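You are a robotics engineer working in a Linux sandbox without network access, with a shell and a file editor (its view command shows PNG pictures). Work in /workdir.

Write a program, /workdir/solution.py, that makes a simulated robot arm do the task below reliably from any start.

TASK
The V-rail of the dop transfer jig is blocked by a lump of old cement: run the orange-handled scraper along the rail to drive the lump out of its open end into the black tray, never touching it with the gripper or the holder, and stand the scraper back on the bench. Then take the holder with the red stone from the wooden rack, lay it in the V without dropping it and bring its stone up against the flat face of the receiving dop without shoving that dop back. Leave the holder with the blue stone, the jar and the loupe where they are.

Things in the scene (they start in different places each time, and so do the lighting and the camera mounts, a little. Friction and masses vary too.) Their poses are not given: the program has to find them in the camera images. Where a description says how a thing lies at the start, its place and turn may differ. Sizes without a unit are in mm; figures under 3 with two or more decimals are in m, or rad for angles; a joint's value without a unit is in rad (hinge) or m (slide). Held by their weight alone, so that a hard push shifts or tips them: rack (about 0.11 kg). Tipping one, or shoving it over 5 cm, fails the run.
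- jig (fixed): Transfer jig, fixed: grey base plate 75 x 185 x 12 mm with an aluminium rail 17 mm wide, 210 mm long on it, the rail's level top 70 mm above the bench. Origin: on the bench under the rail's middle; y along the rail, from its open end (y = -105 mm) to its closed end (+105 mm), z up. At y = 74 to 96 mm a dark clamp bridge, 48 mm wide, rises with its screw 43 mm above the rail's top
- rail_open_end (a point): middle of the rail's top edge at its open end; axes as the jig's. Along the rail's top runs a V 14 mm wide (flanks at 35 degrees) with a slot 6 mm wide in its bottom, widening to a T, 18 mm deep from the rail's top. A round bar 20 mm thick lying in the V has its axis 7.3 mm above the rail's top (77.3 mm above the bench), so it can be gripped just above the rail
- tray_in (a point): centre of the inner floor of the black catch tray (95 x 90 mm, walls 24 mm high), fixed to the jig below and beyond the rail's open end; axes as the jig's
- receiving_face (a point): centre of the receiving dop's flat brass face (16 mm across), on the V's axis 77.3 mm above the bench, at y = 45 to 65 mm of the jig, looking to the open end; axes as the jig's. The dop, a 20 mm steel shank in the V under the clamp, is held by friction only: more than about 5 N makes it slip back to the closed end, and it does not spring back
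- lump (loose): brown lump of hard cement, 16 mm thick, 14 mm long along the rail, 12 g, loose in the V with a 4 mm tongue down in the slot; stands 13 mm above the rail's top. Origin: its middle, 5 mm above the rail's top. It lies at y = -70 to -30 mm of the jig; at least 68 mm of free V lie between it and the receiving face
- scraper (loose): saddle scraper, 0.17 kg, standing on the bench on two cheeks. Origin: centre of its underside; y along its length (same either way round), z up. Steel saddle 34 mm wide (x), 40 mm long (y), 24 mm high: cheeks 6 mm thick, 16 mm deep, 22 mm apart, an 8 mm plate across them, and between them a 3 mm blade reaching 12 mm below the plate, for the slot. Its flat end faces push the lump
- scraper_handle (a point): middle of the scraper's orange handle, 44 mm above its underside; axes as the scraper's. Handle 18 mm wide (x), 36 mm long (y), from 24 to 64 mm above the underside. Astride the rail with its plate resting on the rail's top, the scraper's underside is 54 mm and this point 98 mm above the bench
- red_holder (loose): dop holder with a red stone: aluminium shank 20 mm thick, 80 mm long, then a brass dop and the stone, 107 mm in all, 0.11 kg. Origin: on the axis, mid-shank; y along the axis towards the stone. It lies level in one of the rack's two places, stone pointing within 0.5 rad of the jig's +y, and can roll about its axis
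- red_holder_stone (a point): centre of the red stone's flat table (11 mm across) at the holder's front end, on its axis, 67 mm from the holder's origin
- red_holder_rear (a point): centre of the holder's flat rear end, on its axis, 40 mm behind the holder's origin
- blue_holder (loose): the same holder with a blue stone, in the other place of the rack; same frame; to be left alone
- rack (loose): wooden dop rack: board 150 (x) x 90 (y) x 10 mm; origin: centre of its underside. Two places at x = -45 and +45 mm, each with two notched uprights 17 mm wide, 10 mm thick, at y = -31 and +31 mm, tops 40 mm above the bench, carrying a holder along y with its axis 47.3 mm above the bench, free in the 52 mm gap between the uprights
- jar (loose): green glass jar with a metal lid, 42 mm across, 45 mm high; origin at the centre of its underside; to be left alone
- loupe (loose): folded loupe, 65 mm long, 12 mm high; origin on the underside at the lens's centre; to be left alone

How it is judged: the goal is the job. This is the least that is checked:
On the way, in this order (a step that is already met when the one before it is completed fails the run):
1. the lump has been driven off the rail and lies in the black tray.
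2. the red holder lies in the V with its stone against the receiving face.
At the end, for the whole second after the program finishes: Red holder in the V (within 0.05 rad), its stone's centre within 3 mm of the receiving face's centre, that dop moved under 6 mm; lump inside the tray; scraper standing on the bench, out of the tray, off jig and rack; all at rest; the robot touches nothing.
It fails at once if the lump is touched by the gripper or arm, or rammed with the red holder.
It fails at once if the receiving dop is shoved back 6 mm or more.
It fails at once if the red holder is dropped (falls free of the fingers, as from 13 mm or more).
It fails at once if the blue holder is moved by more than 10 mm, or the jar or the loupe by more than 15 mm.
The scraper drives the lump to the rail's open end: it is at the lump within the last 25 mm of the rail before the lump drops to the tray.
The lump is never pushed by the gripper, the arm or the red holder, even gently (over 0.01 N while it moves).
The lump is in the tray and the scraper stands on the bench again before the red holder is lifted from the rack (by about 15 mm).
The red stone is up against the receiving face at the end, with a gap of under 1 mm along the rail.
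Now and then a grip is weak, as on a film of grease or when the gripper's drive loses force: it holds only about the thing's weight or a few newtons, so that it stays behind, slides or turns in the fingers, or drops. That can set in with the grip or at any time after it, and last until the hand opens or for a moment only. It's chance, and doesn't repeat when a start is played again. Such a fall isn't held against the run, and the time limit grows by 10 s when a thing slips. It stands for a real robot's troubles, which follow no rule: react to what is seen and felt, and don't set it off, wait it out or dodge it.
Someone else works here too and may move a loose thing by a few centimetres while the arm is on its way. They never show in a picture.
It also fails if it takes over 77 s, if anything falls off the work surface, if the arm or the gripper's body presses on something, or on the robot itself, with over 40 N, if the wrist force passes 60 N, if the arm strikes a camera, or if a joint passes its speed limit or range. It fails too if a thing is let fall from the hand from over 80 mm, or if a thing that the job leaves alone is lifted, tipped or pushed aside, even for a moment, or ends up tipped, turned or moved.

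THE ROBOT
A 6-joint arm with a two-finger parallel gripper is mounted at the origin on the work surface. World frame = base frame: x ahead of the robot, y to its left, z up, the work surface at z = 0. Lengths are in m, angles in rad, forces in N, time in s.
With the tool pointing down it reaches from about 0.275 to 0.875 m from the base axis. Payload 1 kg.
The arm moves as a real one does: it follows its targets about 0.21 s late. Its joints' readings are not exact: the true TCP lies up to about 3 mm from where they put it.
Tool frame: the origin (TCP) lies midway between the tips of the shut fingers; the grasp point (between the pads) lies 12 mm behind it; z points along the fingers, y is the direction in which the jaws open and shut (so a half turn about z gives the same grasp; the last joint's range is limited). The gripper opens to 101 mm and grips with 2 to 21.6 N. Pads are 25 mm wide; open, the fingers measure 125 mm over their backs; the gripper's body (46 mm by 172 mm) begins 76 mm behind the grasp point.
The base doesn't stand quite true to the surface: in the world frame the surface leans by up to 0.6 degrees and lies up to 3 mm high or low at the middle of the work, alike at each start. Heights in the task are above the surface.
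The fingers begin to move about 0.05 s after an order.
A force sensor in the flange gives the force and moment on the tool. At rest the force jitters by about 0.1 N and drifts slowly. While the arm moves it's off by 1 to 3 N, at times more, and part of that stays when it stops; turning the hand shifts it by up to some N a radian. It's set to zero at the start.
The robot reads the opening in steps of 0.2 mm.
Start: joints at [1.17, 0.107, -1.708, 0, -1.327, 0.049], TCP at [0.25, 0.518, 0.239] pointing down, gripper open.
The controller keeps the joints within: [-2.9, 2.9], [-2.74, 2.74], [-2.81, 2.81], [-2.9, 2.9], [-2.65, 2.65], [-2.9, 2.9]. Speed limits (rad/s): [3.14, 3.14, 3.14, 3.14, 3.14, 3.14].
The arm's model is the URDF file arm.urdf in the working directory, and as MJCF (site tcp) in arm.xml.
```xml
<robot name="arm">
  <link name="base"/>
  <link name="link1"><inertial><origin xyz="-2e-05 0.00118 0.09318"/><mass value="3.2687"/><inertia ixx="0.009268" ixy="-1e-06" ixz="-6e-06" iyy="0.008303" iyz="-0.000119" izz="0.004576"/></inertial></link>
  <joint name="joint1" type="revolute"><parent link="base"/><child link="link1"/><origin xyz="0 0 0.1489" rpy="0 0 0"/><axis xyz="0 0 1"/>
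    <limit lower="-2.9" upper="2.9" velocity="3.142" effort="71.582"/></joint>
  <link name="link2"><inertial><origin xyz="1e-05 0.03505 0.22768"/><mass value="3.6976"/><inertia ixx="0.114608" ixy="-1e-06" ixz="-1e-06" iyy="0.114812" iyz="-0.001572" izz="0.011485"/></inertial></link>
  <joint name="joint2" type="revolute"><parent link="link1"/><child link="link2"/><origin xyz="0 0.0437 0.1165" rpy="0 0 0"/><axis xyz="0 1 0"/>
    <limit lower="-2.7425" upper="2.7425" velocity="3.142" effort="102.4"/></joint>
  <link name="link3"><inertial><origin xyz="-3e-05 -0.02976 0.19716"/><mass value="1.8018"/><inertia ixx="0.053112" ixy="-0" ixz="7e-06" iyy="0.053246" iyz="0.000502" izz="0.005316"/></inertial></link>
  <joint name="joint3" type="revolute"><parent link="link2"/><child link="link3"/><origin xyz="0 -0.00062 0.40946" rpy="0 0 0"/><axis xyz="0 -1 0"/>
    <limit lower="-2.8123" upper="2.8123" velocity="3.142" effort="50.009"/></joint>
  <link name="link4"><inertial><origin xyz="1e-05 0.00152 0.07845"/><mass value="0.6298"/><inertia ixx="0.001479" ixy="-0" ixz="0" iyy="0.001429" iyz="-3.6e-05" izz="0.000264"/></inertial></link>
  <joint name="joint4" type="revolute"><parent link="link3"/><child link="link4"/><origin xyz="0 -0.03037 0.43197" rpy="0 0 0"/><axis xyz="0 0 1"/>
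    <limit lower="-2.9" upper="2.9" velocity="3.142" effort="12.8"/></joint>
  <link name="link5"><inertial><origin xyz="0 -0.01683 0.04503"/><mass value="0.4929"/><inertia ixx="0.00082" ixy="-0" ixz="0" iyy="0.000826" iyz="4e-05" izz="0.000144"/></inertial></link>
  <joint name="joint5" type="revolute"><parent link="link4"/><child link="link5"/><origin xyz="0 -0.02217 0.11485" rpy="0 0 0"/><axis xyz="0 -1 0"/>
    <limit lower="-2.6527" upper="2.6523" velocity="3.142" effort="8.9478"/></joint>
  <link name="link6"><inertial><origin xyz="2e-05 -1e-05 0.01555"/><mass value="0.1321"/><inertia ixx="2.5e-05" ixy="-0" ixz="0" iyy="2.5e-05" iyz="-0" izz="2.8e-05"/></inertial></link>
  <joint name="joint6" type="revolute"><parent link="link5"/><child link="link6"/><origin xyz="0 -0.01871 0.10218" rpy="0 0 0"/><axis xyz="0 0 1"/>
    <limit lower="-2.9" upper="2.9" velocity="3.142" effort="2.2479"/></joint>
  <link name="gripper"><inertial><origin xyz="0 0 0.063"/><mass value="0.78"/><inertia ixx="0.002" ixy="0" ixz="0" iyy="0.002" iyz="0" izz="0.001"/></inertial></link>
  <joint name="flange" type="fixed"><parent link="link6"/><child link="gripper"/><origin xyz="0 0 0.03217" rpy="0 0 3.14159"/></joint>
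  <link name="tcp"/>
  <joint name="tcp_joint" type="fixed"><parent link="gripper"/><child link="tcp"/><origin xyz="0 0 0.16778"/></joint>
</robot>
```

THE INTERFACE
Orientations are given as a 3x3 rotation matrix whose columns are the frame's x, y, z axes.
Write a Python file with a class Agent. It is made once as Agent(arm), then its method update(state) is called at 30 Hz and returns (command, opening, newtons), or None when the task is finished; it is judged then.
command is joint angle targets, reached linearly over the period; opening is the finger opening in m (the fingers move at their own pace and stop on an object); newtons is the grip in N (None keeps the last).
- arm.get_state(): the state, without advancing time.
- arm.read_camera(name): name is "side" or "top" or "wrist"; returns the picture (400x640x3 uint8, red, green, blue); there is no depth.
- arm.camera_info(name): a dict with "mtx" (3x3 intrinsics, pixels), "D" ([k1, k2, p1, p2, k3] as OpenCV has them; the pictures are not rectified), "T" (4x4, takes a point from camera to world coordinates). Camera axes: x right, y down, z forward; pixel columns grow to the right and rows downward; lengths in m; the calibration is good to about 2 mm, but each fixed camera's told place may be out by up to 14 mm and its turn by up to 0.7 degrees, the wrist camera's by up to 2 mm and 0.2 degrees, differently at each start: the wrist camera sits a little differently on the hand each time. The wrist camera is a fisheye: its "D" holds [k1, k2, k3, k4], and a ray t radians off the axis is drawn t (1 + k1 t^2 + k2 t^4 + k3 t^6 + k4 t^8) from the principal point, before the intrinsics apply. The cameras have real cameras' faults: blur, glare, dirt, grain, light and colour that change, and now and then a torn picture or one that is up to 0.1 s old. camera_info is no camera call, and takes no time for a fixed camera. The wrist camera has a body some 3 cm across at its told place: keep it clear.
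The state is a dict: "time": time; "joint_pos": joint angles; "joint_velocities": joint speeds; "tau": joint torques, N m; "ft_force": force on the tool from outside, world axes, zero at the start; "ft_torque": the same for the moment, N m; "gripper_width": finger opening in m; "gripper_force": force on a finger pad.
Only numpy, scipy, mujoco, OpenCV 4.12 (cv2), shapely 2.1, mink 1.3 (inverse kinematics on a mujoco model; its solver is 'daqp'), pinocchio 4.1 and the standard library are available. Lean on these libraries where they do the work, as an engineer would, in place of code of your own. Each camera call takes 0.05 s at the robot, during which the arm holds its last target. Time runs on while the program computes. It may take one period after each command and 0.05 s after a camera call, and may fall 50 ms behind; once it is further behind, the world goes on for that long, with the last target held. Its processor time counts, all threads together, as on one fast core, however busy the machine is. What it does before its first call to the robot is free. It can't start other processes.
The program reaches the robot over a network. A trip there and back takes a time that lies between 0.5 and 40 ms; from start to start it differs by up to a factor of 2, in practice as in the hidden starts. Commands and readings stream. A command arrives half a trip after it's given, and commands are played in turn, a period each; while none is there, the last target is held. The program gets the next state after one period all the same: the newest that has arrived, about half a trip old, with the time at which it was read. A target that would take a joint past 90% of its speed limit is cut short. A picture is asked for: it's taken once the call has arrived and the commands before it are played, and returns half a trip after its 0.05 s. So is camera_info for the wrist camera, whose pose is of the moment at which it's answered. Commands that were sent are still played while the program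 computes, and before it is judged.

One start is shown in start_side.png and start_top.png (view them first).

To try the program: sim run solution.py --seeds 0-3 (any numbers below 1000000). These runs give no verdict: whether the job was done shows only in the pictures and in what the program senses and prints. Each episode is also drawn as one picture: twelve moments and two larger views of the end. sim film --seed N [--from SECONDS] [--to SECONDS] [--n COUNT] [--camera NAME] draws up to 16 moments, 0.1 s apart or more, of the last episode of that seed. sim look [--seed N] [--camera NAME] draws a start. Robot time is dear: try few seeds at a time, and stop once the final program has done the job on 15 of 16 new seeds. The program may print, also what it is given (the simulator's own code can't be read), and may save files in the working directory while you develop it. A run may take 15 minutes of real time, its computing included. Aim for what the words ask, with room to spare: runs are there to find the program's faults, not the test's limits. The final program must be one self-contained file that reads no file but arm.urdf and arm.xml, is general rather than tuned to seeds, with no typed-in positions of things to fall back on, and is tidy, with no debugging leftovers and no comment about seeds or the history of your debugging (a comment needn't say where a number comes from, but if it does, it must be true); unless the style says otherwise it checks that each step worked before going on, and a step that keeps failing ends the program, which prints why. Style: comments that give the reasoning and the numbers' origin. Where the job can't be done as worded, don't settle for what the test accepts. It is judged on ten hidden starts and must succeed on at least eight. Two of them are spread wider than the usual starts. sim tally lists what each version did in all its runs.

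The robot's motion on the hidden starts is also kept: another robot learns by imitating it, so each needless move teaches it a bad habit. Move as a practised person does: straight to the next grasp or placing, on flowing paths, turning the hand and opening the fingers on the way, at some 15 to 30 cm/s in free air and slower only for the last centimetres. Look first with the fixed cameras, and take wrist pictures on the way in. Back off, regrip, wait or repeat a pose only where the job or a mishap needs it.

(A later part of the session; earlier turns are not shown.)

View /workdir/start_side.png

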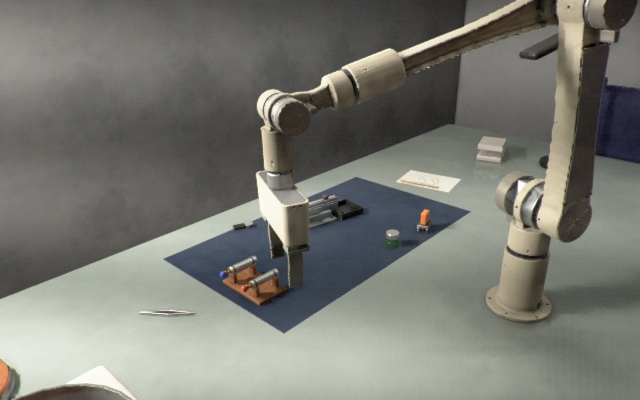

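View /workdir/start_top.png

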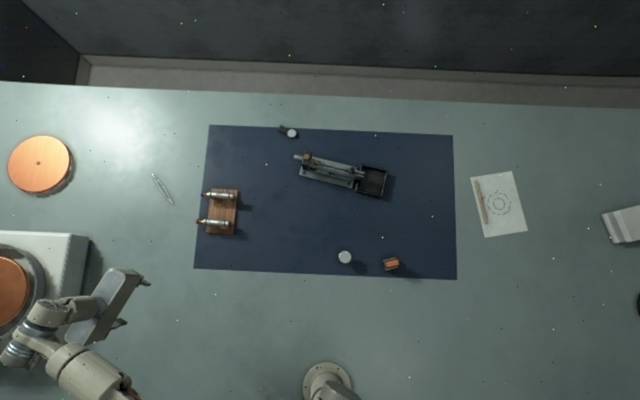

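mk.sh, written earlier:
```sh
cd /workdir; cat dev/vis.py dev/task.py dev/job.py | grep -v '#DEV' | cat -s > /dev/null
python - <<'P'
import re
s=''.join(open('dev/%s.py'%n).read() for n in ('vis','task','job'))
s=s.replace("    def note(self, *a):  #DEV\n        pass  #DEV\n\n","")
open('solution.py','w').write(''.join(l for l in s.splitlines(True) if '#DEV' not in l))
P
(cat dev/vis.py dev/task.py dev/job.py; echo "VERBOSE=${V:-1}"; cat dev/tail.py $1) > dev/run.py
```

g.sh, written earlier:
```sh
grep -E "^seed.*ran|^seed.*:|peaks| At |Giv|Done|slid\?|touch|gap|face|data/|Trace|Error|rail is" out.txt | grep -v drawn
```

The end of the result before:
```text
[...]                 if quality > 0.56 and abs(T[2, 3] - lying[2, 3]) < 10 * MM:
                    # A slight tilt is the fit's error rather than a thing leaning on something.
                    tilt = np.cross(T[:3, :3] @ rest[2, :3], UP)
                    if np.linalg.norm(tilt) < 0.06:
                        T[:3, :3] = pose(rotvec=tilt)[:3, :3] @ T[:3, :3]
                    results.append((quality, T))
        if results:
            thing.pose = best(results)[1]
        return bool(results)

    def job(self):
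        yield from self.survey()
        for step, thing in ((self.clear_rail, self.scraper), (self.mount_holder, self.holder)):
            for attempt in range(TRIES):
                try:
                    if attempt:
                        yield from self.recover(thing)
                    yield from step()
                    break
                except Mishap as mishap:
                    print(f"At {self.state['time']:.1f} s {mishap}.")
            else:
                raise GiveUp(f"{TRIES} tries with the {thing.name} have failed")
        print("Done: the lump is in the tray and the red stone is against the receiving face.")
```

```bash
cd /workdir; sim film --seed 6 --from 21 --to 24 --n 16 --camera top; python dev/multi.py 1647612:11,14,15,16,17,18
```

View /workdir/m.png

```text
picture: /workdir/pics/part_1_6.png
```

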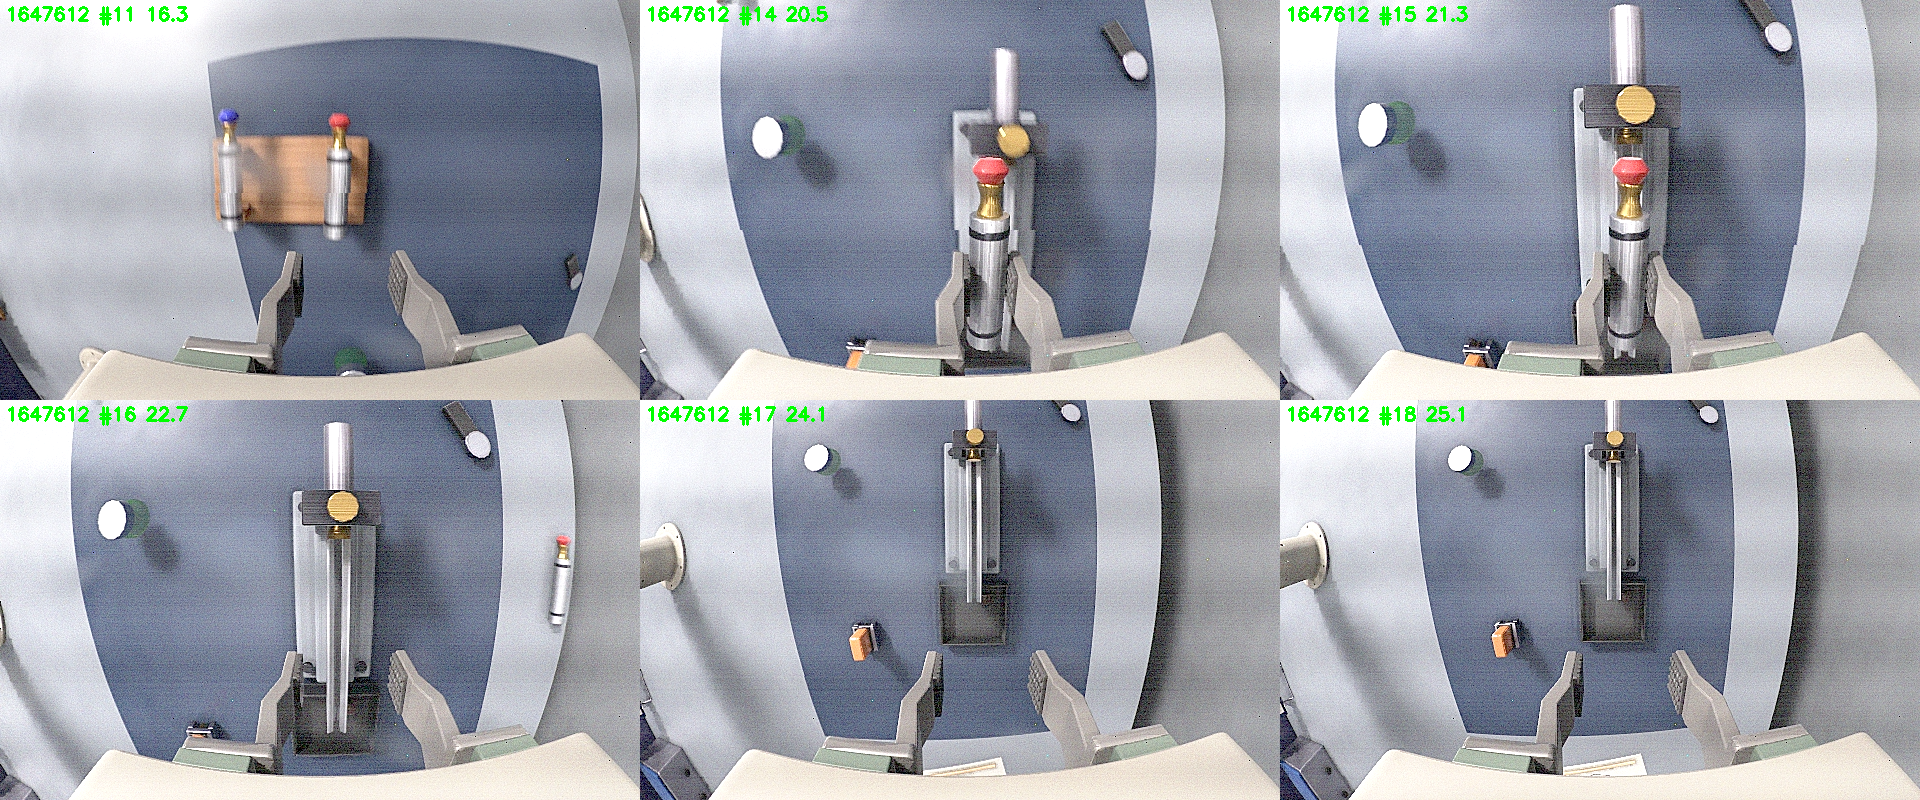

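```bash
cd /workdir; python - <<'E'
import sys; sys.path.insert(0,'dev'); from ed import edit
edit('dev/vis.py',
("import itertools\n",'''"""Clears the transfer jig's rail with the scraper, then lays the red holder in the V against the receiving dop.

Seeing:  each thing is a few convex parts. The top camera finds it roughly by correlation with a
         painting of those parts; the wrist camera finds it finely by fitting their edges. The held
         thing and the rail are measured by the same camera, so its mounting error cancels.
Moving:  overlapping straight strokes, corrected on the way in; the last millimetres go by feel.
Doing:   the job is a generator that yields once per control period. A step that goes wrong raises
         Mishap; the thing is then looked for afresh and the step is taken up where matters stand.
"""
import itertools
'''),("from scipy.spatial.transform import Rotation\n",""),("cv2.setNumThreads(1)\n","cv2.setNumThreads(1)    # the time of all threads counts, so more of them gain nothing\n"),
("where plate and tray lie, the profiles of dops and stone) were measured in wrist pictures.","where plate and tray lie, the profiles of dops and stone, rings, collar) were measured in wrist pictures."),
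("def holder_parts(stone):\n","def holder_parts(stone):\n    \"\"\"The two black rings on the shank are the best marks of its place along its axis.\"\"\"\n"),
("JIG = Model([box((-37.5","CLAMP",'''JIG = Model([box((-37.5, 37.5), (-80, 105), (0, 12), GREY), rail_half(-1), rail_half(1),
             box((-24, 24), (74, 96), (90, 100), DARK), box(TRAY_X, TRAY_Y, (0, 24), BLACK),
             lathe([(107, 9), (113, 9)], BRASS, (0, 85, 0), upright=True)],
            anchor=(0, 0, 70), spacing=4.0,
            plain=[box((-18, 18), (-74, 105), (12, 32), GREY), box((-8.5, 8.5), (-105, 105), (32, 52), DARK),
                   box((-24, 24), (74, 96), (50, 90), DARK), lathe([(62, 10), (140, 10)], METAL, (0, 0, 77.3))])
'''),
("                (0, 0, 60), [box((-11.5, 11.5), (-19, 19), (24, 28), BLACK)], spacing=2.0)","                anchor=(0, 0, 60), spacing=2.0, plain=[box((-11.5, 11.5), (-19, 19), (24, 28), BLACK)])"),
("HOLDER = Model(holder_parts(RED), (0, 61.5, 0))","HOLDER = Model(holder_parts(RED), anchor=(0, 61.5, 0))"),
)
edit('dev/tail.py',("import pickle, time\n","import pickle, time\nfrom scipy.spatial.transform import Rotation\n"))
edit('dev/lib.py',("import solution as V\n","import solution as V\nfrom scipy.spatial.transform import Rotation\n"))
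edit('dev/task.py',("    print('red',red) if getattr(view,'dbg',0) else 0  #DEV\n    if red < 0.2:","    if red < 0.3:       # the stone gives about 0.5 to 0.7, anything else less than 0.3"),
("    results = []\n    for some in","    step = yaws","""    results = []
    places = np.prod(np.broadcast_to(reach, 2)) / cell ** 2
    for some in np.array_split(yaws, min(len(yaws), 1 + int(len(yaws) * places / 16000))):     # about a period each
        results.append(find(view, model, rest, some, reach, cell, ground))
        yield
"""),
("cell=2 + reach // 0.2)","cell=2 if reach < 0.2 else 3)"),
("        self.step, self.ramp, self.age = step, ramp, 0.0","        self.step, self.age = step, 0.0"),
("    def to_come(self):\n","    def to_come(self):\n        \"\"\"The part of the step still to be made: a half-cosine start, less the same start delayed.\"\"\"\n"),
("        self.limits = ","        # 2.3 rad/s stays under the 90% of 3.14 at which targets are cut short.\n        self.limits = "))
edit('dev/job.py',
("(0.55, 0.0), (0.3, 0.5)   #","(0.55, 0.0), (0.32, 0.56)     #"),("130 * MM, 17 * MM","130 * MM, 18 * MM"),
("jig_match > 0.42 and match > 0.6:","jig_match > 0.4 and match > 0.55:      # true finds give over 0.55 and 0.85"),
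("            if match > 0.45:\n","        raise GiveUp(\"the top camera doesn't show the rack",'''            if match > 0.35:    # true finds give over 0.55; the wrist camera checks the stone anyway
                def red_over_blue(T):
                    stone = apply(T, np.array([[(x, y, 0) for x in (-3, 0, 3) for y in (58, 62, 66)]]) * MM)
                    return view.sample(view.project(stone)).mean((0, 1)) @ (1, 0, -1)
                self.holder.pose = max(first, first @ shift(90 * MM), key=red_over_blue)
                return
'''),
('''from a wrist picture; says whether it could.
        Returns their poses as this very picture has them, else None."""''','''from a wrist picture; `afresh` searches 40 mm around
        first. Returns the dop's pose as this very picture has it, or None if they don't show."""'''),
("        if quality < 0.45:\n            return False\n        heights","        # A torn or late picture shows itself by a height that the thing can't have.\n        if quality < GOOD_FIT or abs(T[2, 3] - thing.pose[2, 3]) > 12 * MM:\n            return False\n        heights"),
("        if quality < 0.45:\n            return None\n        # A late","        if quality < GOOD_FIT:\n            return None\n        # A late"),
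("        if quality < 0.45:\n            return None\n        self.holder.pose","        if quality < GOOD_FIT:\n            return None\n        self.holder.pose"),
("        if quality < 0.4:\n","        if quality < GOOD_FIT:\n"),
("TRIES = 5\n","GOOD_FIT = 0.45             # right fits give 0.5 (blurred) to 0.8, wrong ones mostly under 0.45\nTRIES = 5\n"),
("begins with 14 mm of brass","begins with some 14 mm of brass"),
("    def feel(","    # ---- movements",'''    def feel(self, direction, limit, distance=1 * MM):
        """Follows the strokes under way, but stops if something resists along `direction` with
        `limit` newtons more than now (the sensor's zero wanders). Says whether it did."""
        rest, places = self.force(6), []
        for _ in self.within(distance):
            yield
            places.append(self.tool()[:3, 3] @ direction)
            resistance = (rest - self.force(2)) @ direction
            # In motion the sensor errs by up to 3 N, so a light touch counts only if it stalls the hand.
            stalled = len(places) > 1 and places[-1] - places[-2] < 0.15 * MM
            if resistance > limit + (0 if stalled else 3):
                # 1 mm back takes off the pressure that the arm's lag is about to add.
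                self.motion.stop_at(self.hand() - np.r_[direction * MM, 0, 0])
                return True
        return False

'''),
("thing.top + 10 * MM, 30 * MM","thing.top + 10 * MM, 26 * MM"),
("        yield from self.find_rack()\n","        yield from self.find_rack()\n        yield from self.until(0.35)     # the fingers are then clear of the handle\n"),
("if not self.on_rail(self.holder) or self.hand()[2] > V_AXIS + 10 * MM:","if not self.on_rail(self.holder):"),
("        touched = yield from self.feel(-UP, 2.5)\n        self.note('touch', touched, ","        yield from self.feel(-UP, 2.5)\n        self.note('touch', "),
("            # counts for more. If it tells nothing, pushing","            # counts for more. If the picture tells nothing, pushing"),
("        self.motion.move(at_height(self.motion.goal, TRAVEL_HEIGHT), ramp=0.3)\n        yield from self.find_rack()",'''        yield from self.leave_for_rack()

    def leave_for_rack(self):
        """Sets out for the holder, checking on the way that the scraper stands and the lump is out."""
        self.motion.move(at_height(self.motion.goal, TRAVEL_HEIGHT), ramp=0.3)
        yield from self.find_rack()'''),
("            break\n\n        yield from self.leave","            break\n        yield from self.leave"),
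("            if richest(view, self.jig, (-5, 6), (-112, 30), RAIL_TOP + 7 * MM, (9, 9), brownness)[0] > 8:","            brown, _ = richest(view, self.jig, (-5, 6), (-112, 30), RAIL_TOP + 7 * MM, (9, 9), brownness)\n            if brown > 8:       # on the rail it gives over 12"),
("                if quality > 0.56 and","                # Of so many guesses some wrong one may well reach GOOD_FIT, so more is asked.\n                if quality > 0.56 and"),
("    def tick(self):\n","    def tick(self):\n        \"\"\"One period, watching for a lost thing (the fingers close further) and for a collision.\"\"\"\n"),
("    def pick(self, thing):\n","    def pick(self, thing):\n        \"\"\"From the way to the thing until it is in the fingers.\"\"\"\n"),
("    def close_on(self, thing):\n        self.opening = 0.0\n        widths = []\n","    def close_on(self, thing):\n        self.opening = 0.0\n        widths = []\n        # The fingers take a few periods to get going, and then close until they stop on something.\n"),
("    def recover(self, thing):\n","    def recover(self, thing):\n        \"\"\"Gets the hand clear, and finds the thing again if it is not in the fingers.\"\"\"\n"),
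("    def mount_holder(self):\n        def place():\n","    def mount_holder(self):\n        def place():\n            # Laid 6 mm short of the face, well beyond the error of the pictures.\n"),
("        self.motion.move(raised(self.motion.goal, 45 * MM), 0.15, 0.3)\n        yield from self.within(3 * MM)\n","        self.motion.move(raised(self.motion.goal, 45 * MM), 0.15, 0.3)\n        yield from self.within(3 * MM)\n        # The job allows a gap of 1 mm; the measure is good to about 0.4 mm.\n"),
)
E
sh dev/mk.sh; awk 'length>120{print FILENAME": "FNR": "length}' solution.py; wc -l solution.py; sim run dev/run.py --seeds 100-107 > out.txt; sh dev/g.sh
```

```text
solution.py: 665: 122
solution.py: 701: 124
solution.py: 719: 126
solution.py: 727: 129
solution.py: 908: 121
solution.py: 1010: 121
1183 solution.py
seed 100: ran (28.18 s)
  peaks (forces smoothed over 0.04 s; joint_speed as a share of its limit): {'wrist_N': 7.64, 'joint_speed': 0.34}
    10.23 #7 touch [ 1.1  0.2 -2.5  0.   0.7]
    15.33 #8 touch [ 1.2 -0.7 -2.3  0.4 -1.4]
    24.13 #15 touch [ 0.3  0.1  1.1  1.4 -0.3]
    25.77 #16 gap 0.65 0.24 [-0.6 -0.5  0.9 -2.8  1.5 -0.6]
    25.77 #16 face True
    26.87 #17 gap 0.71 -0.05 [ 0.1 -0.3 -1.7 -0.5  2.1  3.6]
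    Done: the lump is in the tray and the red stone is against the receiving face.
    data/r_1665507.pkl
seed 101: ran (27.38 s)
  peaks (forces smoothed over 0.04 s; joint_speed as a share of its limit): {'wrist_N': 5.26, 'joint_speed': 0.28}
    9.59 #7 touch [ 0.5 -0.  -2.1  0.1 -0.3]
    14.08 #8 touch [ 1.  -0.6 -1.   0.4 -0.9]
    23.44 #15 touch [ 0.3 -0.   0.7  0.7 -0.2]
    24.97 #16 gap 0.69 0.50 [-0.6  0.   2.  -2.9 -1.3  1.3]
    24.97 #16 face True
    26.07 #17 gap 0.71 0.02 [-0.2 -0.1 -0.7  4.5 -1.   3.8]
    Done: the lump is in the tray and the red stone is against the receiving face.
    data/r_1665568.pkl
seed 102: ran (38.46 s)
  peaks (forces smoothed over 0.04 s; joint_speed as a share of its limit): {'wrist_N': 6.17, 'joint_speed': 0.32}; upsets: ['scraper was moved 26 mm at 3.4 s']
    11.24 #8 touch [0.9 0.2 0.1 0.2 0.1]
    16.68 #9 touch [ 0.8 -0.9 -2.6  0.2 -1.1]
    26.34 #17 touch [ 0.2 -0.1  1.9  0.5 -0.3]
    27.84 #18 slid? 0.67 [ 0.1 -0.4  2.2 -3.7 -0.   0.8]
    27.98 #18 gap 0.67 2.54 [-0.1 -1.   6.2 -1.9 -1.7  0.9]
    27.98 #18 face True
    29.01 #19 slid? 0.69 [ -0.1  -2.1   3.7 -51.   -0.    0.3]
    29.14 #19 gap 0.70 2.64 [ -0.2  -1.3   5.  -55.3  -1.5  -0.9]
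    29.14 #19 face True
    30.51 #20 slid? 0.65 [-0.  -2.1 -2.2 92.4 -0.5  0.6]
    30.61 #20 face False
    At 31.9 s the stone isn't up against the face.
    36.04 #28 gap 0.63 0.88 [-0.2 -0.7  2.3 -4.2 -3.2  4.8]
    36.04 #28 face True
    37.14 #29 gap 0.70 0.36 [ 0.3 -0.9 -0.8 -0.4 -0.9  7.2]
    Done: the lump is in the tray and the red stone is against the receiving face.
    data/r_1667569.pkl
seed 103: ran (28.25 s)
  peaks (forces smoothed over 0.04 s; joint_speed as a share of its limit): {'wrist_N': 7.11, 'joint_speed': 0.26}; upsets: ['scraper was moved 18 mm at 3.2 s']
    9.82 #7 touch [ 1.1 -0.2 -1.9  0.2 -0.9]
    14.35 #8 touch [ 0.9 -0.7 -2.   0.2 -0.5]
    24.37 #15 touch [ 0.5 -0.1  0.8  2.4 -0.4]
    25.83 #16 gap 0.68 0.17 [-0.3 -0.2  1.5 -4.4 -0.2  2. ]
    25.83 #16 face True
    26.93 #17 gap 0.75 -0.39 [ 0.4 -0.3 -1.1 -2.4 -0.3  2.4]
    Done: the lump is in the tray and the red stone is against the receiving face.
    data/r_1665670.pkl
seed 104: ran (27.62 s)
  peaks (forces smoothed over 0.04 s; joint_speed as a share of its limit): {'wrist_N': 7.4, 'joint_speed': 0.36}
    10.03 #7 touch [ 0.5  0.  -0.8  0.1  0.1]
    14.67 #8 touch [ 0.9 -0.7  0.2 -0.1 -2. ]
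    23.70 #16 touch [ 0.   0.1  1.1  0.5 -0.3]
    25.20 #17 gap 0.68 0.53 [-0.6 -0.1  1.2  0.2  0.2  0.5]
    25.20 #17 face True
    26.30 #18 gap 0.73 0.15 [-0.1 -0.4 -1.4  0.9  1.3  0.8]
    Done: the lump is in the tray and the red stone is against the receiving face.
    data/r_1669245.pkl
seed 105: ran (28.2 s)
  peaks (forces smoothed over 0.04 s; joint_speed as a share of its limit): {'wrist_N': 6.96, 'joint_speed': 0.29}; upsets: ['scraper was moved 29 mm at 3.3 s']
    9.76 #7 touch [ 1.  -0.  -2.   0.2 -0.3]
    14.55 #8 touch [ 0.9 -0.6 -1.5  0.2 -0.5]
    24.17 #15 touch [ 0.2 -0.3  2.  -0.3 -0.2]
    25.79 #16 gap 0.69 0.25 [-0.6 -0.2  0.9  0.2 -0.9  2. ]
    25.79 #16 face True
    26.89 #17 gap 0.73 -0.16 [ 0.1 -0.2 -1.2  0.8 -0.1  2.4]
    Done: the lump is in the tray and the red stone is against the receiving face.
    data/r_1669348.pkl
seed 106: ran (26.78 s)
  peaks (forces smoothed over 0.04 s; joint_speed as a share of its limit): {'wrist_N': 5.52, 'joint_speed': 0.32}
    9.38 #8 touch [ 1.1  0.1 -1.   0.4 -0.1]
    13.85 #9 touch [ 1.  -0.2  0.1 -0.1 -1.2]
    22.90 #16 touch [ 0.5  0.  -0.3  2.1 -0.3]
    24.37 #17 gap 0.71 0.43 [-0.  -0.6  1.3 -1.9 -1.9  1.5]
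    24.37 #17 face True
    25.47 #18 gap 0.71 0.27 [-0.  -0.4 -0.8  2.  -2.1  2.6]
    Done: the lump is in the tray and the red stone is against the receiving face.
    data/r_1669294.pkl
seed 107: ran (35.89 s)
  peaks (forces smoothed over 0.04 s; joint_speed as a share of its limit): {'wrist_N': 7.2, 'joint_speed': 0.29}
    6.88 #5 slid? 0.63 [   0.3  -18.2   -0.1 -469.2    1.2    0.6]
    At 6.9 s the scraper slid in the fingers.
    9.08 #6 touch [ 0.2 -0.1 -1.9  0.3  1. ]
    14.73 #12 slid? 0.65 [ 0.1  0.6 -1.1 32.5 -0.2  0.3]
    18.27 #14 touch [ 0.9  0.1 -0.7  0.3 -0.3]
    23.07 #15 touch [ 0.9 -0.6 -1.9  0.1 -0.4]
    31.88 #22 touch [ 0.5  0.1  0.8  0.5 -0.2]
    33.48 #23 gap 0.69 0.17 [-0.7  0.1  0.7  2.3 -1.   2.9]
    33.48 #23 face True
    34.58 #24 gap 0.74 -0.23 [ 0.2 -0.1 -1.8  0.9 -0.7  2.8]
    Done: the lump is in the tray and the red stone is against the receiving face.
    data/r_1672820.pkl
```

```bash
cd /workdir; wc -l dev/vis.py dev/task.py dev/job.py; awk '/^seed 102: ran/,/^seed 103/' out.txt | sed -n '30,200p'; awk '/^seed 107: ran/,/^seed 108/' out.txt | sed -n '10,50p';  python dev/multi.py 1667569:15,17,18,19,20,21 1672820:4,5,7; python - <<'E'
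import pickle,numpy as np
np.set_printoptions(precision=1,suppress=True,linewidth=200)
P,L,N=pickle.load(open('data/r_1667569.pkl','rb')); J=P[18]['jig']
for st,t,h,o,g in L[::3]:
    if 25.8<st['time']<31: print('%.2f'%st['time'],(t[:3]-J[:3,3])@J[:3,:3]*1e3,(h[:3]-J[:3,3])@J[:3,:3]*1e3,st['ft_force']@J[:3,:3],'%.1f %.1f'%(st['gripper_width']*1e3,st['gripper_force']))
E
```

View /workdir/m.png

```text
  338 dev/vis.py
  176 dev/task.py
  689 dev/job.py
 1203 total
    14.44 #9 lump 10.63 [  -6. -113.   10.]
    16.68 #9 touch [ 0.8 -0.9 -2.6  0.2 -1.1]
    17.01 #10 rack 0.82 [396.1 312.7  47.3][  0   0 377]
    17.38 #11 scraper 0.60 [ 291.  -337.8   -3.6][  -1   -4 -100]
    17.38 #11 lump 0.00 [ -43. -178.   10.]
    20.18 #12 red holder 0.60 [380.  301.3  44.6][  0   0 385]
    21.01 #13 red holder 0.69 [381.2 302.6  44.9][  0   0 395]
    21.01 #13 aim change [ 1.2  1.3 -1.1  9.9  0. ]
    22.11 #13 grip 19.49 20.00
    22.18 #14 in hand 0.66 [-1.3 -5.3  6.1][0 0 1]
    24.27 #15 held 0.69 0.09 [-1.3 -5.3  6.2][1 0 1]
    24.34 #15 jig [0.53, 0.53] [620.2  66.1  -3. ][ -3   1 -91]
    24.38 #15 dop 0.29 58.09
    24.44 #16 held 0.68 0.12 [-1.4 -5.2  6.2][1 0 2]
    24.51 #16 jig [0.67, 0.67] [622.9  65.1  -4.9][ -1   0 -76]
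    24.54 #16 dop 0.49 57.95
    25.34 #17 held 0.69 0.18 [-1.4 -5.2  6.1][1 0 1]
    25.38 #17 jig [0.71] [621.9  65.2  -5.3][ -2   1 -92]
    25.41 #17 dop 0.51 58.37
    25.41 #17 aim change [ -1.2  -0.   -0.5 -16.2   0. ]
    26.34 #17 touch [ 0.2 -0.1  1.9  0.5 -0.3]
    27.68 #18 held 0.67 2.37 [-1.3 -5.7  8.4][0 0 2]
    27.84 #18 slid? 0.67 [ 0.1 -0.4  2.2 -3.7 -0.   0.8]
    27.88 #18 jig [0.71] [622.   65.   -5.4][ -1   1 -92]
    27.91 #18 dop 0.49 58.80
    27.98 #18 gap 0.67 2.54 [-0.1 -1.   6.2 -1.9 -1.7  0.9]
    27.98 #18 face True
    28.84 #19 held 0.66 4.27 [-1.3 -7.1  7.8][0 0 2]
    29.01 #19 slid? 0.69 [ -0.1  -2.1   3.7 -51.   -0.    0.3]
    29.04 #19 jig [0.71] [622.   65.   -5.4][ -1   1 -92]
    29.07 #19 dop 0.46 58.49
    29.14 #19 gap 0.70 2.64 [ -0.2  -1.3   5.  -55.3  -1.5  -0.9]
    29.14 #19 face True
    30.34 #20 held 0.44 2.86 [ -1.  -11.5   2.5][-52   0   1]
    30.51 #20 slid? 0.65 [-0.  -2.1 -2.2 92.4 -0.5  0.6]
    30.54 #20 jig [0.76] [621.9  65.   -5.1][  0   1 -93]
    30.57 #20 dop 0.64 58.41
    30.61 #20 face False
    31.61 #21 jig [0.64] [621.4  64.1  -2.2][ -7  -1 -96]
    31.64 #21 brass 13.64 30.00
    31.64 #21 dop 0.32 45.99
    31.74 #22 jig [0.64] [621.5  64.2  -2.8][ -6   0 -95]
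    31.77 #22 brass 15.05 30.00
    31.77 #22 dop 0.36 46.35
    31.88 #23 jig [0.65] [621.4  64.   -2.7][ -7   0 -94]
    31.91 #23 brass 14.11 30.00
    31.91 #23 dop 0.35 44.10
    At 31.9 s the stone isn't up against the face.
    32.77 #24 seek 0.55 [620.6  44.8   1.1][  25   -2 -114]
    32.91 #24 seek 0.58 [620.1  46.8  13.7][ -11    2 -109]
    33.04 #24 seek 0.56 [620.4  51.   43.3][  17    0 -104]
    33.17 #24 seek 0.72 [620.9  54.8  71.8][-23  -3 -89]
    33.48 #25 red holder 0.62 [620.3  54.7  70.7][   0    0 -100]
    34.11 #26 red holder 0.69 [620.4  55.5  69.6][ -1   0 -89]
    34.11 #26 aim change [-0.   0.8 -0.6 10.8  0. ]
    35.17 #26 grip 19.49 20.00
    35.24 #27 in hand 0.62 [-1.3 -4.9 11.3][-2  0  1]
    35.91 #28 held 0.63 0.20 [-1.3 -4.8 11.6][-3  0  2]
    35.94 #28 jig [0.74] [622.   65.   -5.1][ -1   1 -92]
    35.98 #28 dop 0.59 58.44
    36.04 #28 gap 0.63 0.88 [-0.2 -0.7  2.3 -4.2 -3.2  4.8]
    36.04 #28 face True
    37.04 #29 jig [0.63] [621.5  64.2  -3.1][ -7  -1 -96]
    37.08 #29 dop 0.63 58.77
    37.14 #29 gap 0.70 0.36 [ 0.3 -0.9 -0.8 -0.4 -0.9  7.2]
    Done: the lump is in the tray and the red stone is against the receiving face.
    data/r_1667569.pkl
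seed 103: ran (28.25 s)
    4.92 #3 scraper 0.65 [ 411.4 -310.7   -2. ][  -1    0 -486]
    4.92 #3 aim change [   0.3   -2.1   -0.2 -113.4    0. ]
    6.12 #3 grip 17.96 19.97
    6.18 #4 in hand 0.65 [ -0.6   0.8 -39.8][1 0 1]
    6.68 #5 held 0.60 2.20 [ -0.3  -2.5 -43.4][0 1 2]
    6.88 #5 slid? 0.63 [   0.3  -18.2   -0.1 -469.2    1.2    0.6]
    At 6.9 s the scraper slid in the fingers.
    7.02 #6 held 0.61 0.32 [ -0.2 -17.5 -40.7][-467    1    2]
    9.08 #6 touch [ 0.2 -0.1 -1.9  0.3  1. ]
    10.22 #7 seek 0.77 [ 422.3 -289.7   -2.6][ -10    0 -481]
    10.28 #7 seek 0.74 [ 422.6 -289.3   -2.6][   0    6 2655]
    10.35 #7 seek 0.76 [ 422.3 -289.6   -2.6][   9   -1 2661]
    10.42 #7 seek 0.74 [ 422.6 -289.3   -2.6][   0   -6 -487]
    10.82 #7 seek 0.52 [ 404.4 -325.3   18.5][1561  -28 2648]
    11.72 #8 jig [0.68, 0.68] [541.8  51.9  -6.2][ -2   0 104]
    11.75 #8 brass 0.00 18.00
    11.75 #8 dop 0.00 45.00
    11.75 #8 empty 1.32 0.00
    12.01 #9 scraper 0.70 [ 420.8 -291.    -3.3][  -1    1 -464]
    12.78 #10 scraper 0.64 [ 420.6 -292.1   -4. ][  -1   -2 -471]
    12.78 #10 aim change [-0.2 -1.1 -0.4 -6.6  0. ]
    13.97 #10 grip 17.96 19.96
    14.03 #11 in hand 0.68 [ -0.6  -0.1 -36.5][ 0 -1  1]
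    14.53 #12 held 0.58 2.56 [ -0.4  -3.6 -39.8][-2  1  1]
    14.73 #12 slid? 0.65 [ 0.1  0.6 -1.1 32.5 -0.2  0.3]
    16.50 #13 held 0.70 0.38 [ -0.7  -0.5 -37.2][ 2 -1  1]
    16.57 #13 jig [0.69, 0.73] [538.6  44.6  -2.9][ 2  2 96]
    16.60 #13 brass 38.71 54.00
    16.60 #13 dop 0.59 53.23
    17.03 #14 held 0.69 0.32 [ -0.7  -0.5 -37.4][ 2 -1  1]
    17.07 #14 jig [0.76] [539.7  45.2  -2.3][  0   1 103]
    17.10 #14 brass 36.86 54.00
    17.10 #14 dop 0.74 54.26
    17.10 #14 aim change [0.9 1.1 0.3 7.1 0. ]
    18.27 #14 touch [ 0.9  0.1 -0.7  0.3 -0.3]
    21.37 #15 held 0.69 0.23 [ -0.5  -0.5 -37. ][ 1 -1  1]
    21.37 #15 lump 8.00 [   2. -114.   10.]
    23.07 #15 touch [ 0.9 -0.6 -1.9  0.1 -0.4]
    23.39 #16 rack 0.76 [340.9 270.7  47.3][  0   0 -30]
    23.76 #17 scraper 0.66 [ 413.  -310.5   -2.5][  -1   -1 -470]
    23.76 #17 lump 0.00 [ -43. -178.   10.]
25.81 [ 1.3 -9.3 77.5] [ 2.3 -9.2 88. ] [ 0.  -0.1 -0.3] 19.5 20.0
25.91 [ 1.3 -9.3 75.2] [ 1.4 -9.4 83.2] [-0.3 -0.4 -1.3] 19.5 20.0
26.01 [ 1.3 -9.3 73.2] [ 0.9 -9.5 79. ] [-0.3 -0.1 -1. ] 19.5 20.0
26.11 [ 1.3 -9.3 71.2] [ 1.2 -9.5 76.4] [-0.1 -0.4 -0.7] 19.5 20.0
26.21 [ 1.3 -9.3 69.2] [ 1.5 -9.4 74.4] [-0.4 -0.5 -1. ] 19.5 20.0
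26.31 [ 1.3 -9.3 67.2] [ 1.6 -9.4 73.1] [-1.2 -0.4  1.4] 19.5 20.0
26.41 [ 1.5 -9.3 74.1] [ 1.6 -9.3 72.3] [-1.7 -0.2  3.3] 19.5 20.0
26.51 [ 1.4 -8.6 74.1] [ 1.6 -9.3 70.7] [-0.4 -0.3  0.4] 19.5 20.0
26.61 [ 1.3 -7.9 74.1] [ 1.3 -9.5 70.9] [ 0.3 -0.6 -1. ] 19.5 20.0
26.71 [ 1.3 -7.2 74.1] [ 0.6 -9.4 71.8] [ 0.1  0.1 -1.2] 19.5 20.0
26.81 [ 1.3 -6.5 74.1] [ 0.3 -8.7 72.3] [-0.5 -0.  -0.8] 19.5 20.0
26.91 [ 1.3 -5.8 74.1] [ 0.5 -7.9 72.8] [ 0.1 -0.5 -0.7] 19.5 20.0
27.01 [ 1.3 -5.1 74.1] [ 0.9 -7.  73.5] [-0.5  0.2 -1. ] 19.5 20.0
27.11 [ 1.3 -4.4 74.1] [ 1.1 -6.2 73.8] [-0.  -0.4 -1.4] 19.5 20.0
27.21 [ 1.3 -3.7 74.1] [ 1.2 -5.5 74. ] [-0.5 -0.6 -1.2] 19.5 20.0
27.31 [ 1.3 -3.  74.1] [ 1.4 -4.7 74.3] [-0.3 -0.2 -1. ] 19.5 20.0
27.41 [ 1.3 -2.3 74.1] [ 1.4 -4.  74.5] [-0.2 -0.4 -1.1] 19.5 20.0
27.51 [ 1.3 -1.6 74.1] [ 1.4 -3.7 74.7] [-0.5 -1.4 -1.2] 19.5 20.0
27.61 [ 1.4 -4.6 74.6] [ 1.4 -3.6 74.6] [-0.2 -1.8 -0.9] 19.5 20.0
27.77 [ 1.4 -4.6 74.6] [ 1.4 -2.6 74.3] [-0.6 -1.8 -1.5] 19.5 20.0
27.88 [ 1.4 -4.6 74.6] [ 1.4 -2.6 74.3] [-0.1 -1.  -1.9] 19.5 20.0
27.98 [ 1.4 -4.6 74.6] [ 1.5 -2.6 74.3] [-0.5 -0.4 -1.6] 19.5 20.0
28.07 [ 1.4 -4.3 74.6] [ 1.6 -2.8 74.4] [-0.5 -0.2 -1.7] 19.5 20.0
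28.18 [ 1.4 -3.7 74.6] [ 1.6 -3.4 74.4] [-0.4 -0.3 -1.5] 19.5 20.0
28.27 [ 1.4 -3.  74.6] [ 1.7 -3.6 74.6] [-0.6 -0.1 -2. ] 19.5 20.0
28.38 [ 1.4 -2.3 74.6] [ 1.7 -3.6 74.7] [-0.6  0.1 -1.7] 19.5 20.0
28.48 [ 1.4 -1.6 74.6] [ 1.6 -3.7 74.6] [-0.4 -0.6 -1.3] 19.5 20.0
28.57 [ 1.4 -1.  74.6] [ 1.5 -3.  74.7] [-0.3 -0.5 -1.1] 19.5 20.0
28.68 [ 1.4 -0.9 74.6] [ 1.3 -2.6 74.7] [-0.5 -1.1 -0.8] 19.5 20.0
28.77 [ 1.3 -3.6 74.7] [ 1.3 -2.6 74.7] [-0.1 -1.8 -1. ] 19.5 20.0
28.94 [ 1.3 -3.6 74.7] [ 1.3 -2.5 74.7] [-0.1 -2.5 -0.8] 19.5 20.0
29.04 [ 1.3 -3.6 74.7] [ 1.3 -2.5 74.7] [ 0.2 -2.  -0.9] 19.5 20.0
29.14 [ 1.3 -3.6 74.7] [ 1.3 -2.5 74.7] [ 0.1 -1.7 -0.9] 19.5 20.0
29.24 [ 1.3 -3.3 74.7] [ 1.3 -2.5 74.7] [ 0.1 -1.3 -0.8] 19.5 20.0
29.34 [ 1.3 -2.6 74.7] [ 1.3 -2.5 74.7] [ 0.2 -1.  -0.9] 19.5 20.0
29.44 [ 1.3 -1.9 74.7] [ 1.3 -2.5 74.6] [ 0.2 -0.9 -1. ] 19.5 20.0
29.54 [ 1.3 -1.2 74.7] [ 1.3 -2.5 74.7] [ 0.2 -0.8 -1.2] 19.5 20.0
29.64 [ 1.3 -0.5 74.7] [ 1.3 -2.5 74.7] [ 0.1 -0.9 -1. ] 19.5 20.0
29.74 [ 1.3  0.2 74.7] [ 1.2 -2.5 74.7] [ 0.2 -1.5 -1.1] 19.5 20.0
29.84 [ 1.3  0.8 74.7] [ 1.2 -2.5 74.8] [ 0.2 -2.5 -0.9] 19.5 20.0
29.94 [ 1.3  1.2 74.7] [ 1.3 -1.3 74.8] [ 0.5 -2.  -1.4] 19.5 20.0
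30.04 [ 1.3  1.2 74.7] [ 1.3 -0.3 74.8] [ 0.2 -1.9 -1. ] 19.5 20.0
30.14 [ 1.3  1.2 74.7] [ 1.3  0.6 74.7] [ 0.  -1.7 -0.7] 19.5 20.0
30.24 [ 1.3  1.2 74.7] [ 1.3  0.8 74.7] [ 0.1 -2.3 -1.2] 19.5 20.0
30.41 [ 1.3  1.2 74.7] [ 1.3  1.1 74.7] [ 0.1 -2.3 -1.4] 19.5 20.0
30.51 [ 1.3  1.2 74.7] [ 1.3  1.1 74.7] [ 0.1 -2.2 -1.6] 19.5 20.0
30.61 [ 1.3  1.2 74.7] [ 1.3  1.2 74.7] [ 0. -2. -1.] 19.5 20.0
30.71 [ 1.3  1.2 74.7] [ 1.3  1.8 74.7] [-0.2 -0.1 -0.8] 21.2 0.0
30.81 [ 1.3  1.2 75.1] [ 1.8  3.3 75.6] [-0.2 -0.3 -0.3] 32.9 0.0
30.91 [ 1.3  1.2 80.2] [ 1.7  2.9 75.4] [-0.1 -0.6  0.1] 44.7 0.0
```

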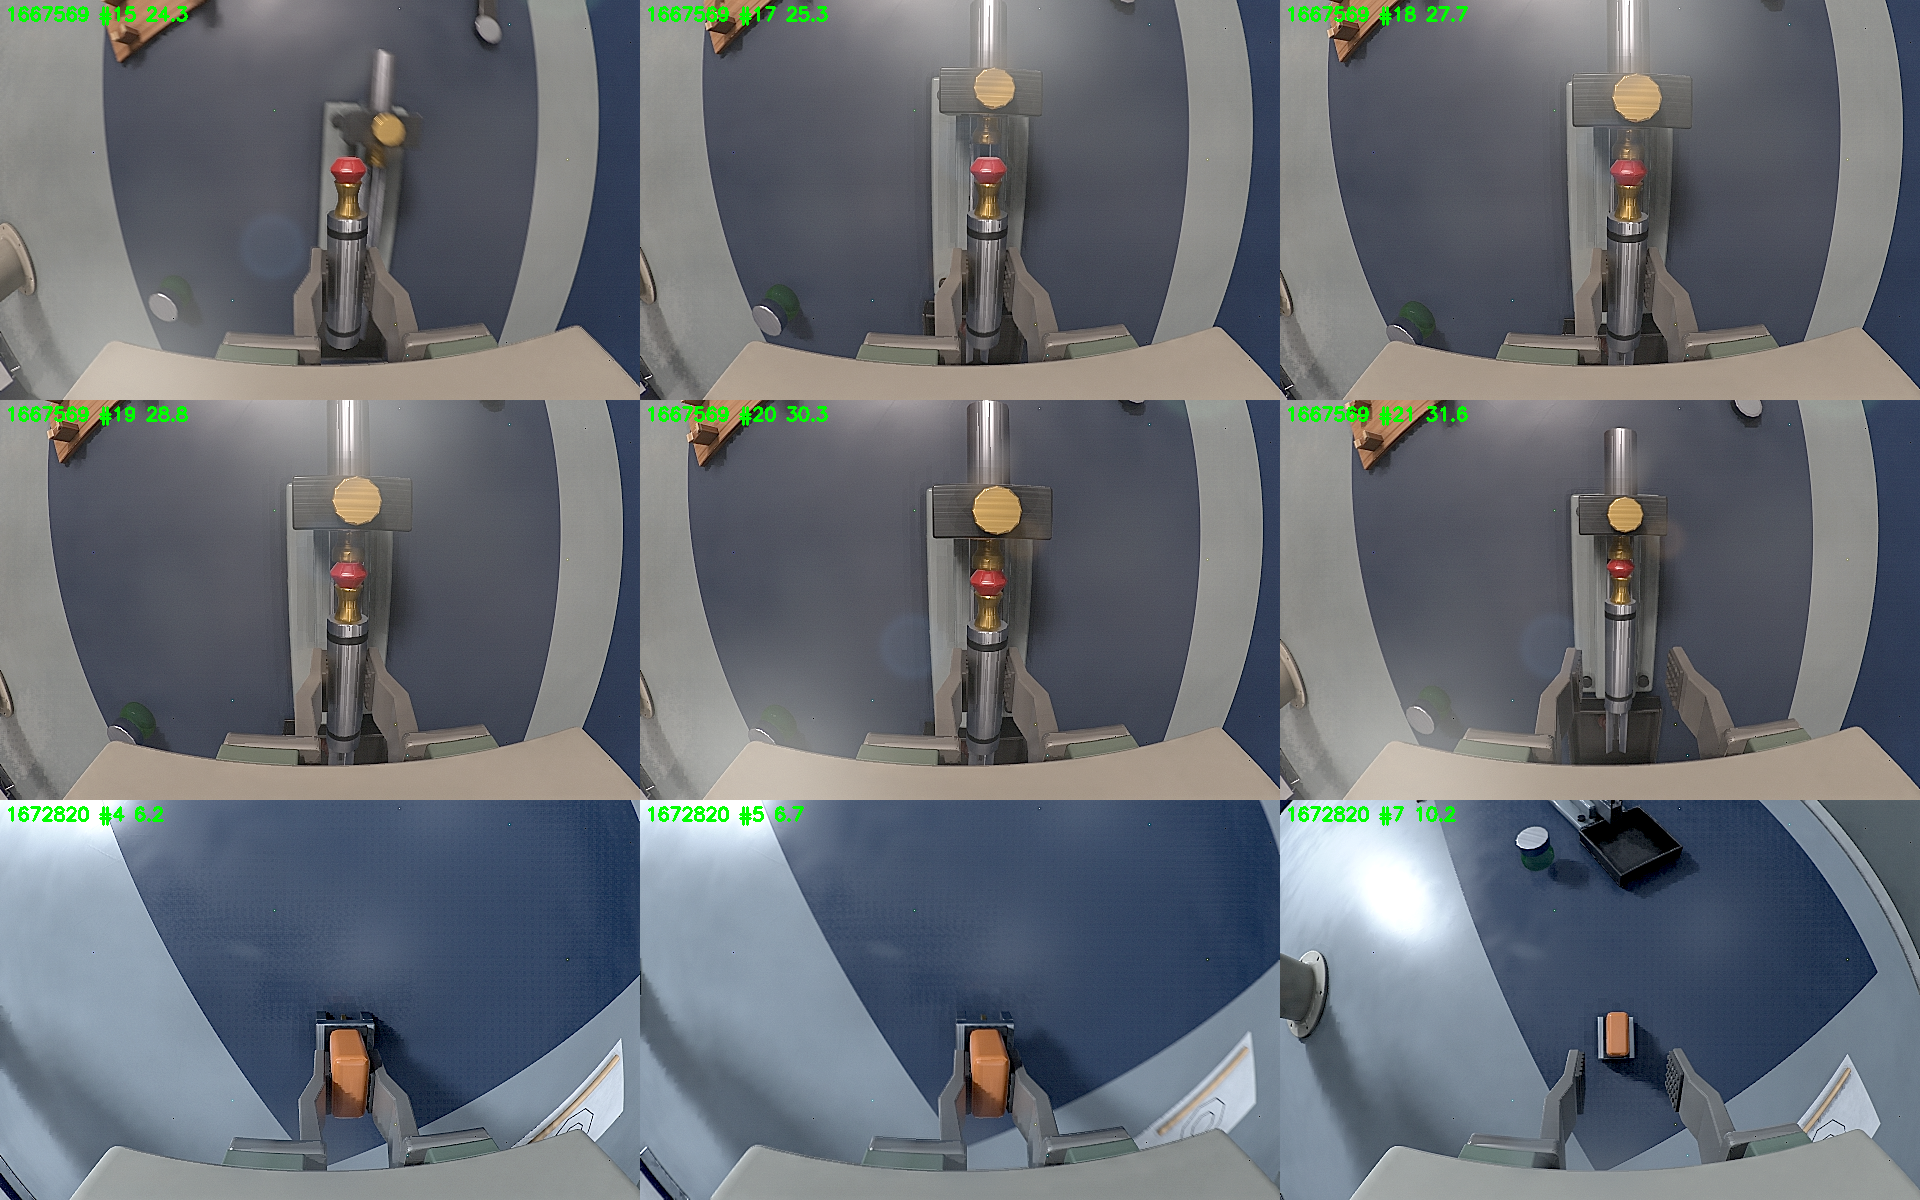

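```bash
cd /workdir; cat > dev/a15.py <<'E'
from lib import *
HANDLE=Model(SCRAPER.parts[:1],(0,0,0),SCRAPER.parts[1:],spacing=2.)
def px(v,m,ih,idx=None):
    q,T=fit(v,m,v.tool@ih,(3e-4,.003,.003,.005,.002,.002),7.)
    return q,T
res={'scraper':[],'red holder':[]}
for f in sorted(glob.glob('data/r_*'))[3:]:
    P,L,N=load(f)
    for n in N:
        if n[2][0]=='in hand':
            k=n[1]; p=P[k]; nxt=[q for q in P[k+1:] if q['cam']=='wrist']
            if not nxt or not nxt[0]['held']: ref=None; continue
            name=nxt[0]['held']; ih=nxt[0]['in_hand']; m=HANDLE if name=='scraper' else HOLDER
            v=mk(p); q0,T=px(v,m,ih); ih=inv(v.tool)@T; idx,_=m.edges(apply(inv(T),v.eye)); W=apply(T,m.points[idx]); idx=idx[v.shows(W)]; ref=v.project(apply(T,m.points[idx]))
        if n[2][0]=='held' and ref is not None:
            v=mk(P[n[1]]); q,T=px(v,m,ih); s=np.linalg.norm(v.project(apply(T,m.points[idx]))-ref,axis=1).mean(); res[name].append((s,q-q0))
            if s>.9 or q-q0<-.12: print(f,n[1],name,'%.2f %.2f'%(s,q-q0),'old %.2f'%n[2][2])
for k,r in res.items(): r=np.array(r); print(k,len(r),np.percentile(r[:,0],[50,90,95])*100,np.percentile(r[:,1],[5,10,50])*100)
E
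python dev/a15.py
```

```text
data/r_1570116.pkl 7 scraper 1.20 0.05 old 0.37
data/r_1591411.pkl 19 red holder 2.48 0.03 old 2.58
data/r_1591411.pkl 20 red holder 2.56 0.02 old 0.07
data/r_1591972.pkl 5 scraper 0.91 -0.02 old 0.29
data/r_1591972.pkl 6 scraper 1.75 -0.07 old 0.38
data/r_1591972.pkl 7 scraper 1.84 -0.04 old 0.23
data/r_1601049.pkl 16 red holder 0.92 0.00 old 0.87
data/r_1601285.pkl 14 red holder 1.33 0.05 old 1.46
data/r_1601285.pkl 15 red holder 1.46 0.06 old 1.57
data/r_1601285.pkl 16 red holder 1.24 0.05 old 1.35
data/r_1605368.pkl 6 scraper 1.06 0.01 old 0.80
data/r_1633680.pkl 6 scraper 2.27 -0.05 old 1.33
data/r_1633680.pkl 7 scraper 2.39 -0.05 old 1.72
data/r_1633680.pkl 8 scraper 2.39 0.01 old 1.66
data/r_1633761.pkl 5 scraper 1.30 -0.48 old 1.97
data/r_1633761.pkl 6 scraper 2.18 -0.47 old 0.25
data/r_1633761.pkl 12 scraper 1.27 0.00 old 0.34
data/r_1633761.pkl 13 scraper 1.16 0.00 old 0.43
data/r_1647612.pkl 6 scraper 1.16 -0.08 old 0.74
data/r_1648220.pkl 21 red holder 1.89 -0.17 old 1.81
data/r_1648220.pkl 22 red holder 1.91 -0.17 old 0.11
data/r_1665507.pkl 6 scraper 1.26 -0.17 old 0.86
data/r_1665507.pkl 7 scraper 0.29 -0.19 old 1.83
data/r_1667569.pkl 18 red holder 2.34 0.01 old 2.37
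data/r_1667569.pkl 19 red holder 4.38 -0.00 old 4.27
data/r_1667569.pkl 20 red holder 3.17 -0.27 old 2.86
data/r_1672820.pkl 15 scraper 1.30 0.08 old 0.23
scraper 141 [ 36.4  90.7 130.2] [-7.2 -5.   0.1]
red holder 115 [ 23.5  57.4 189.6] [-3.2 -1.1  2. ]
```

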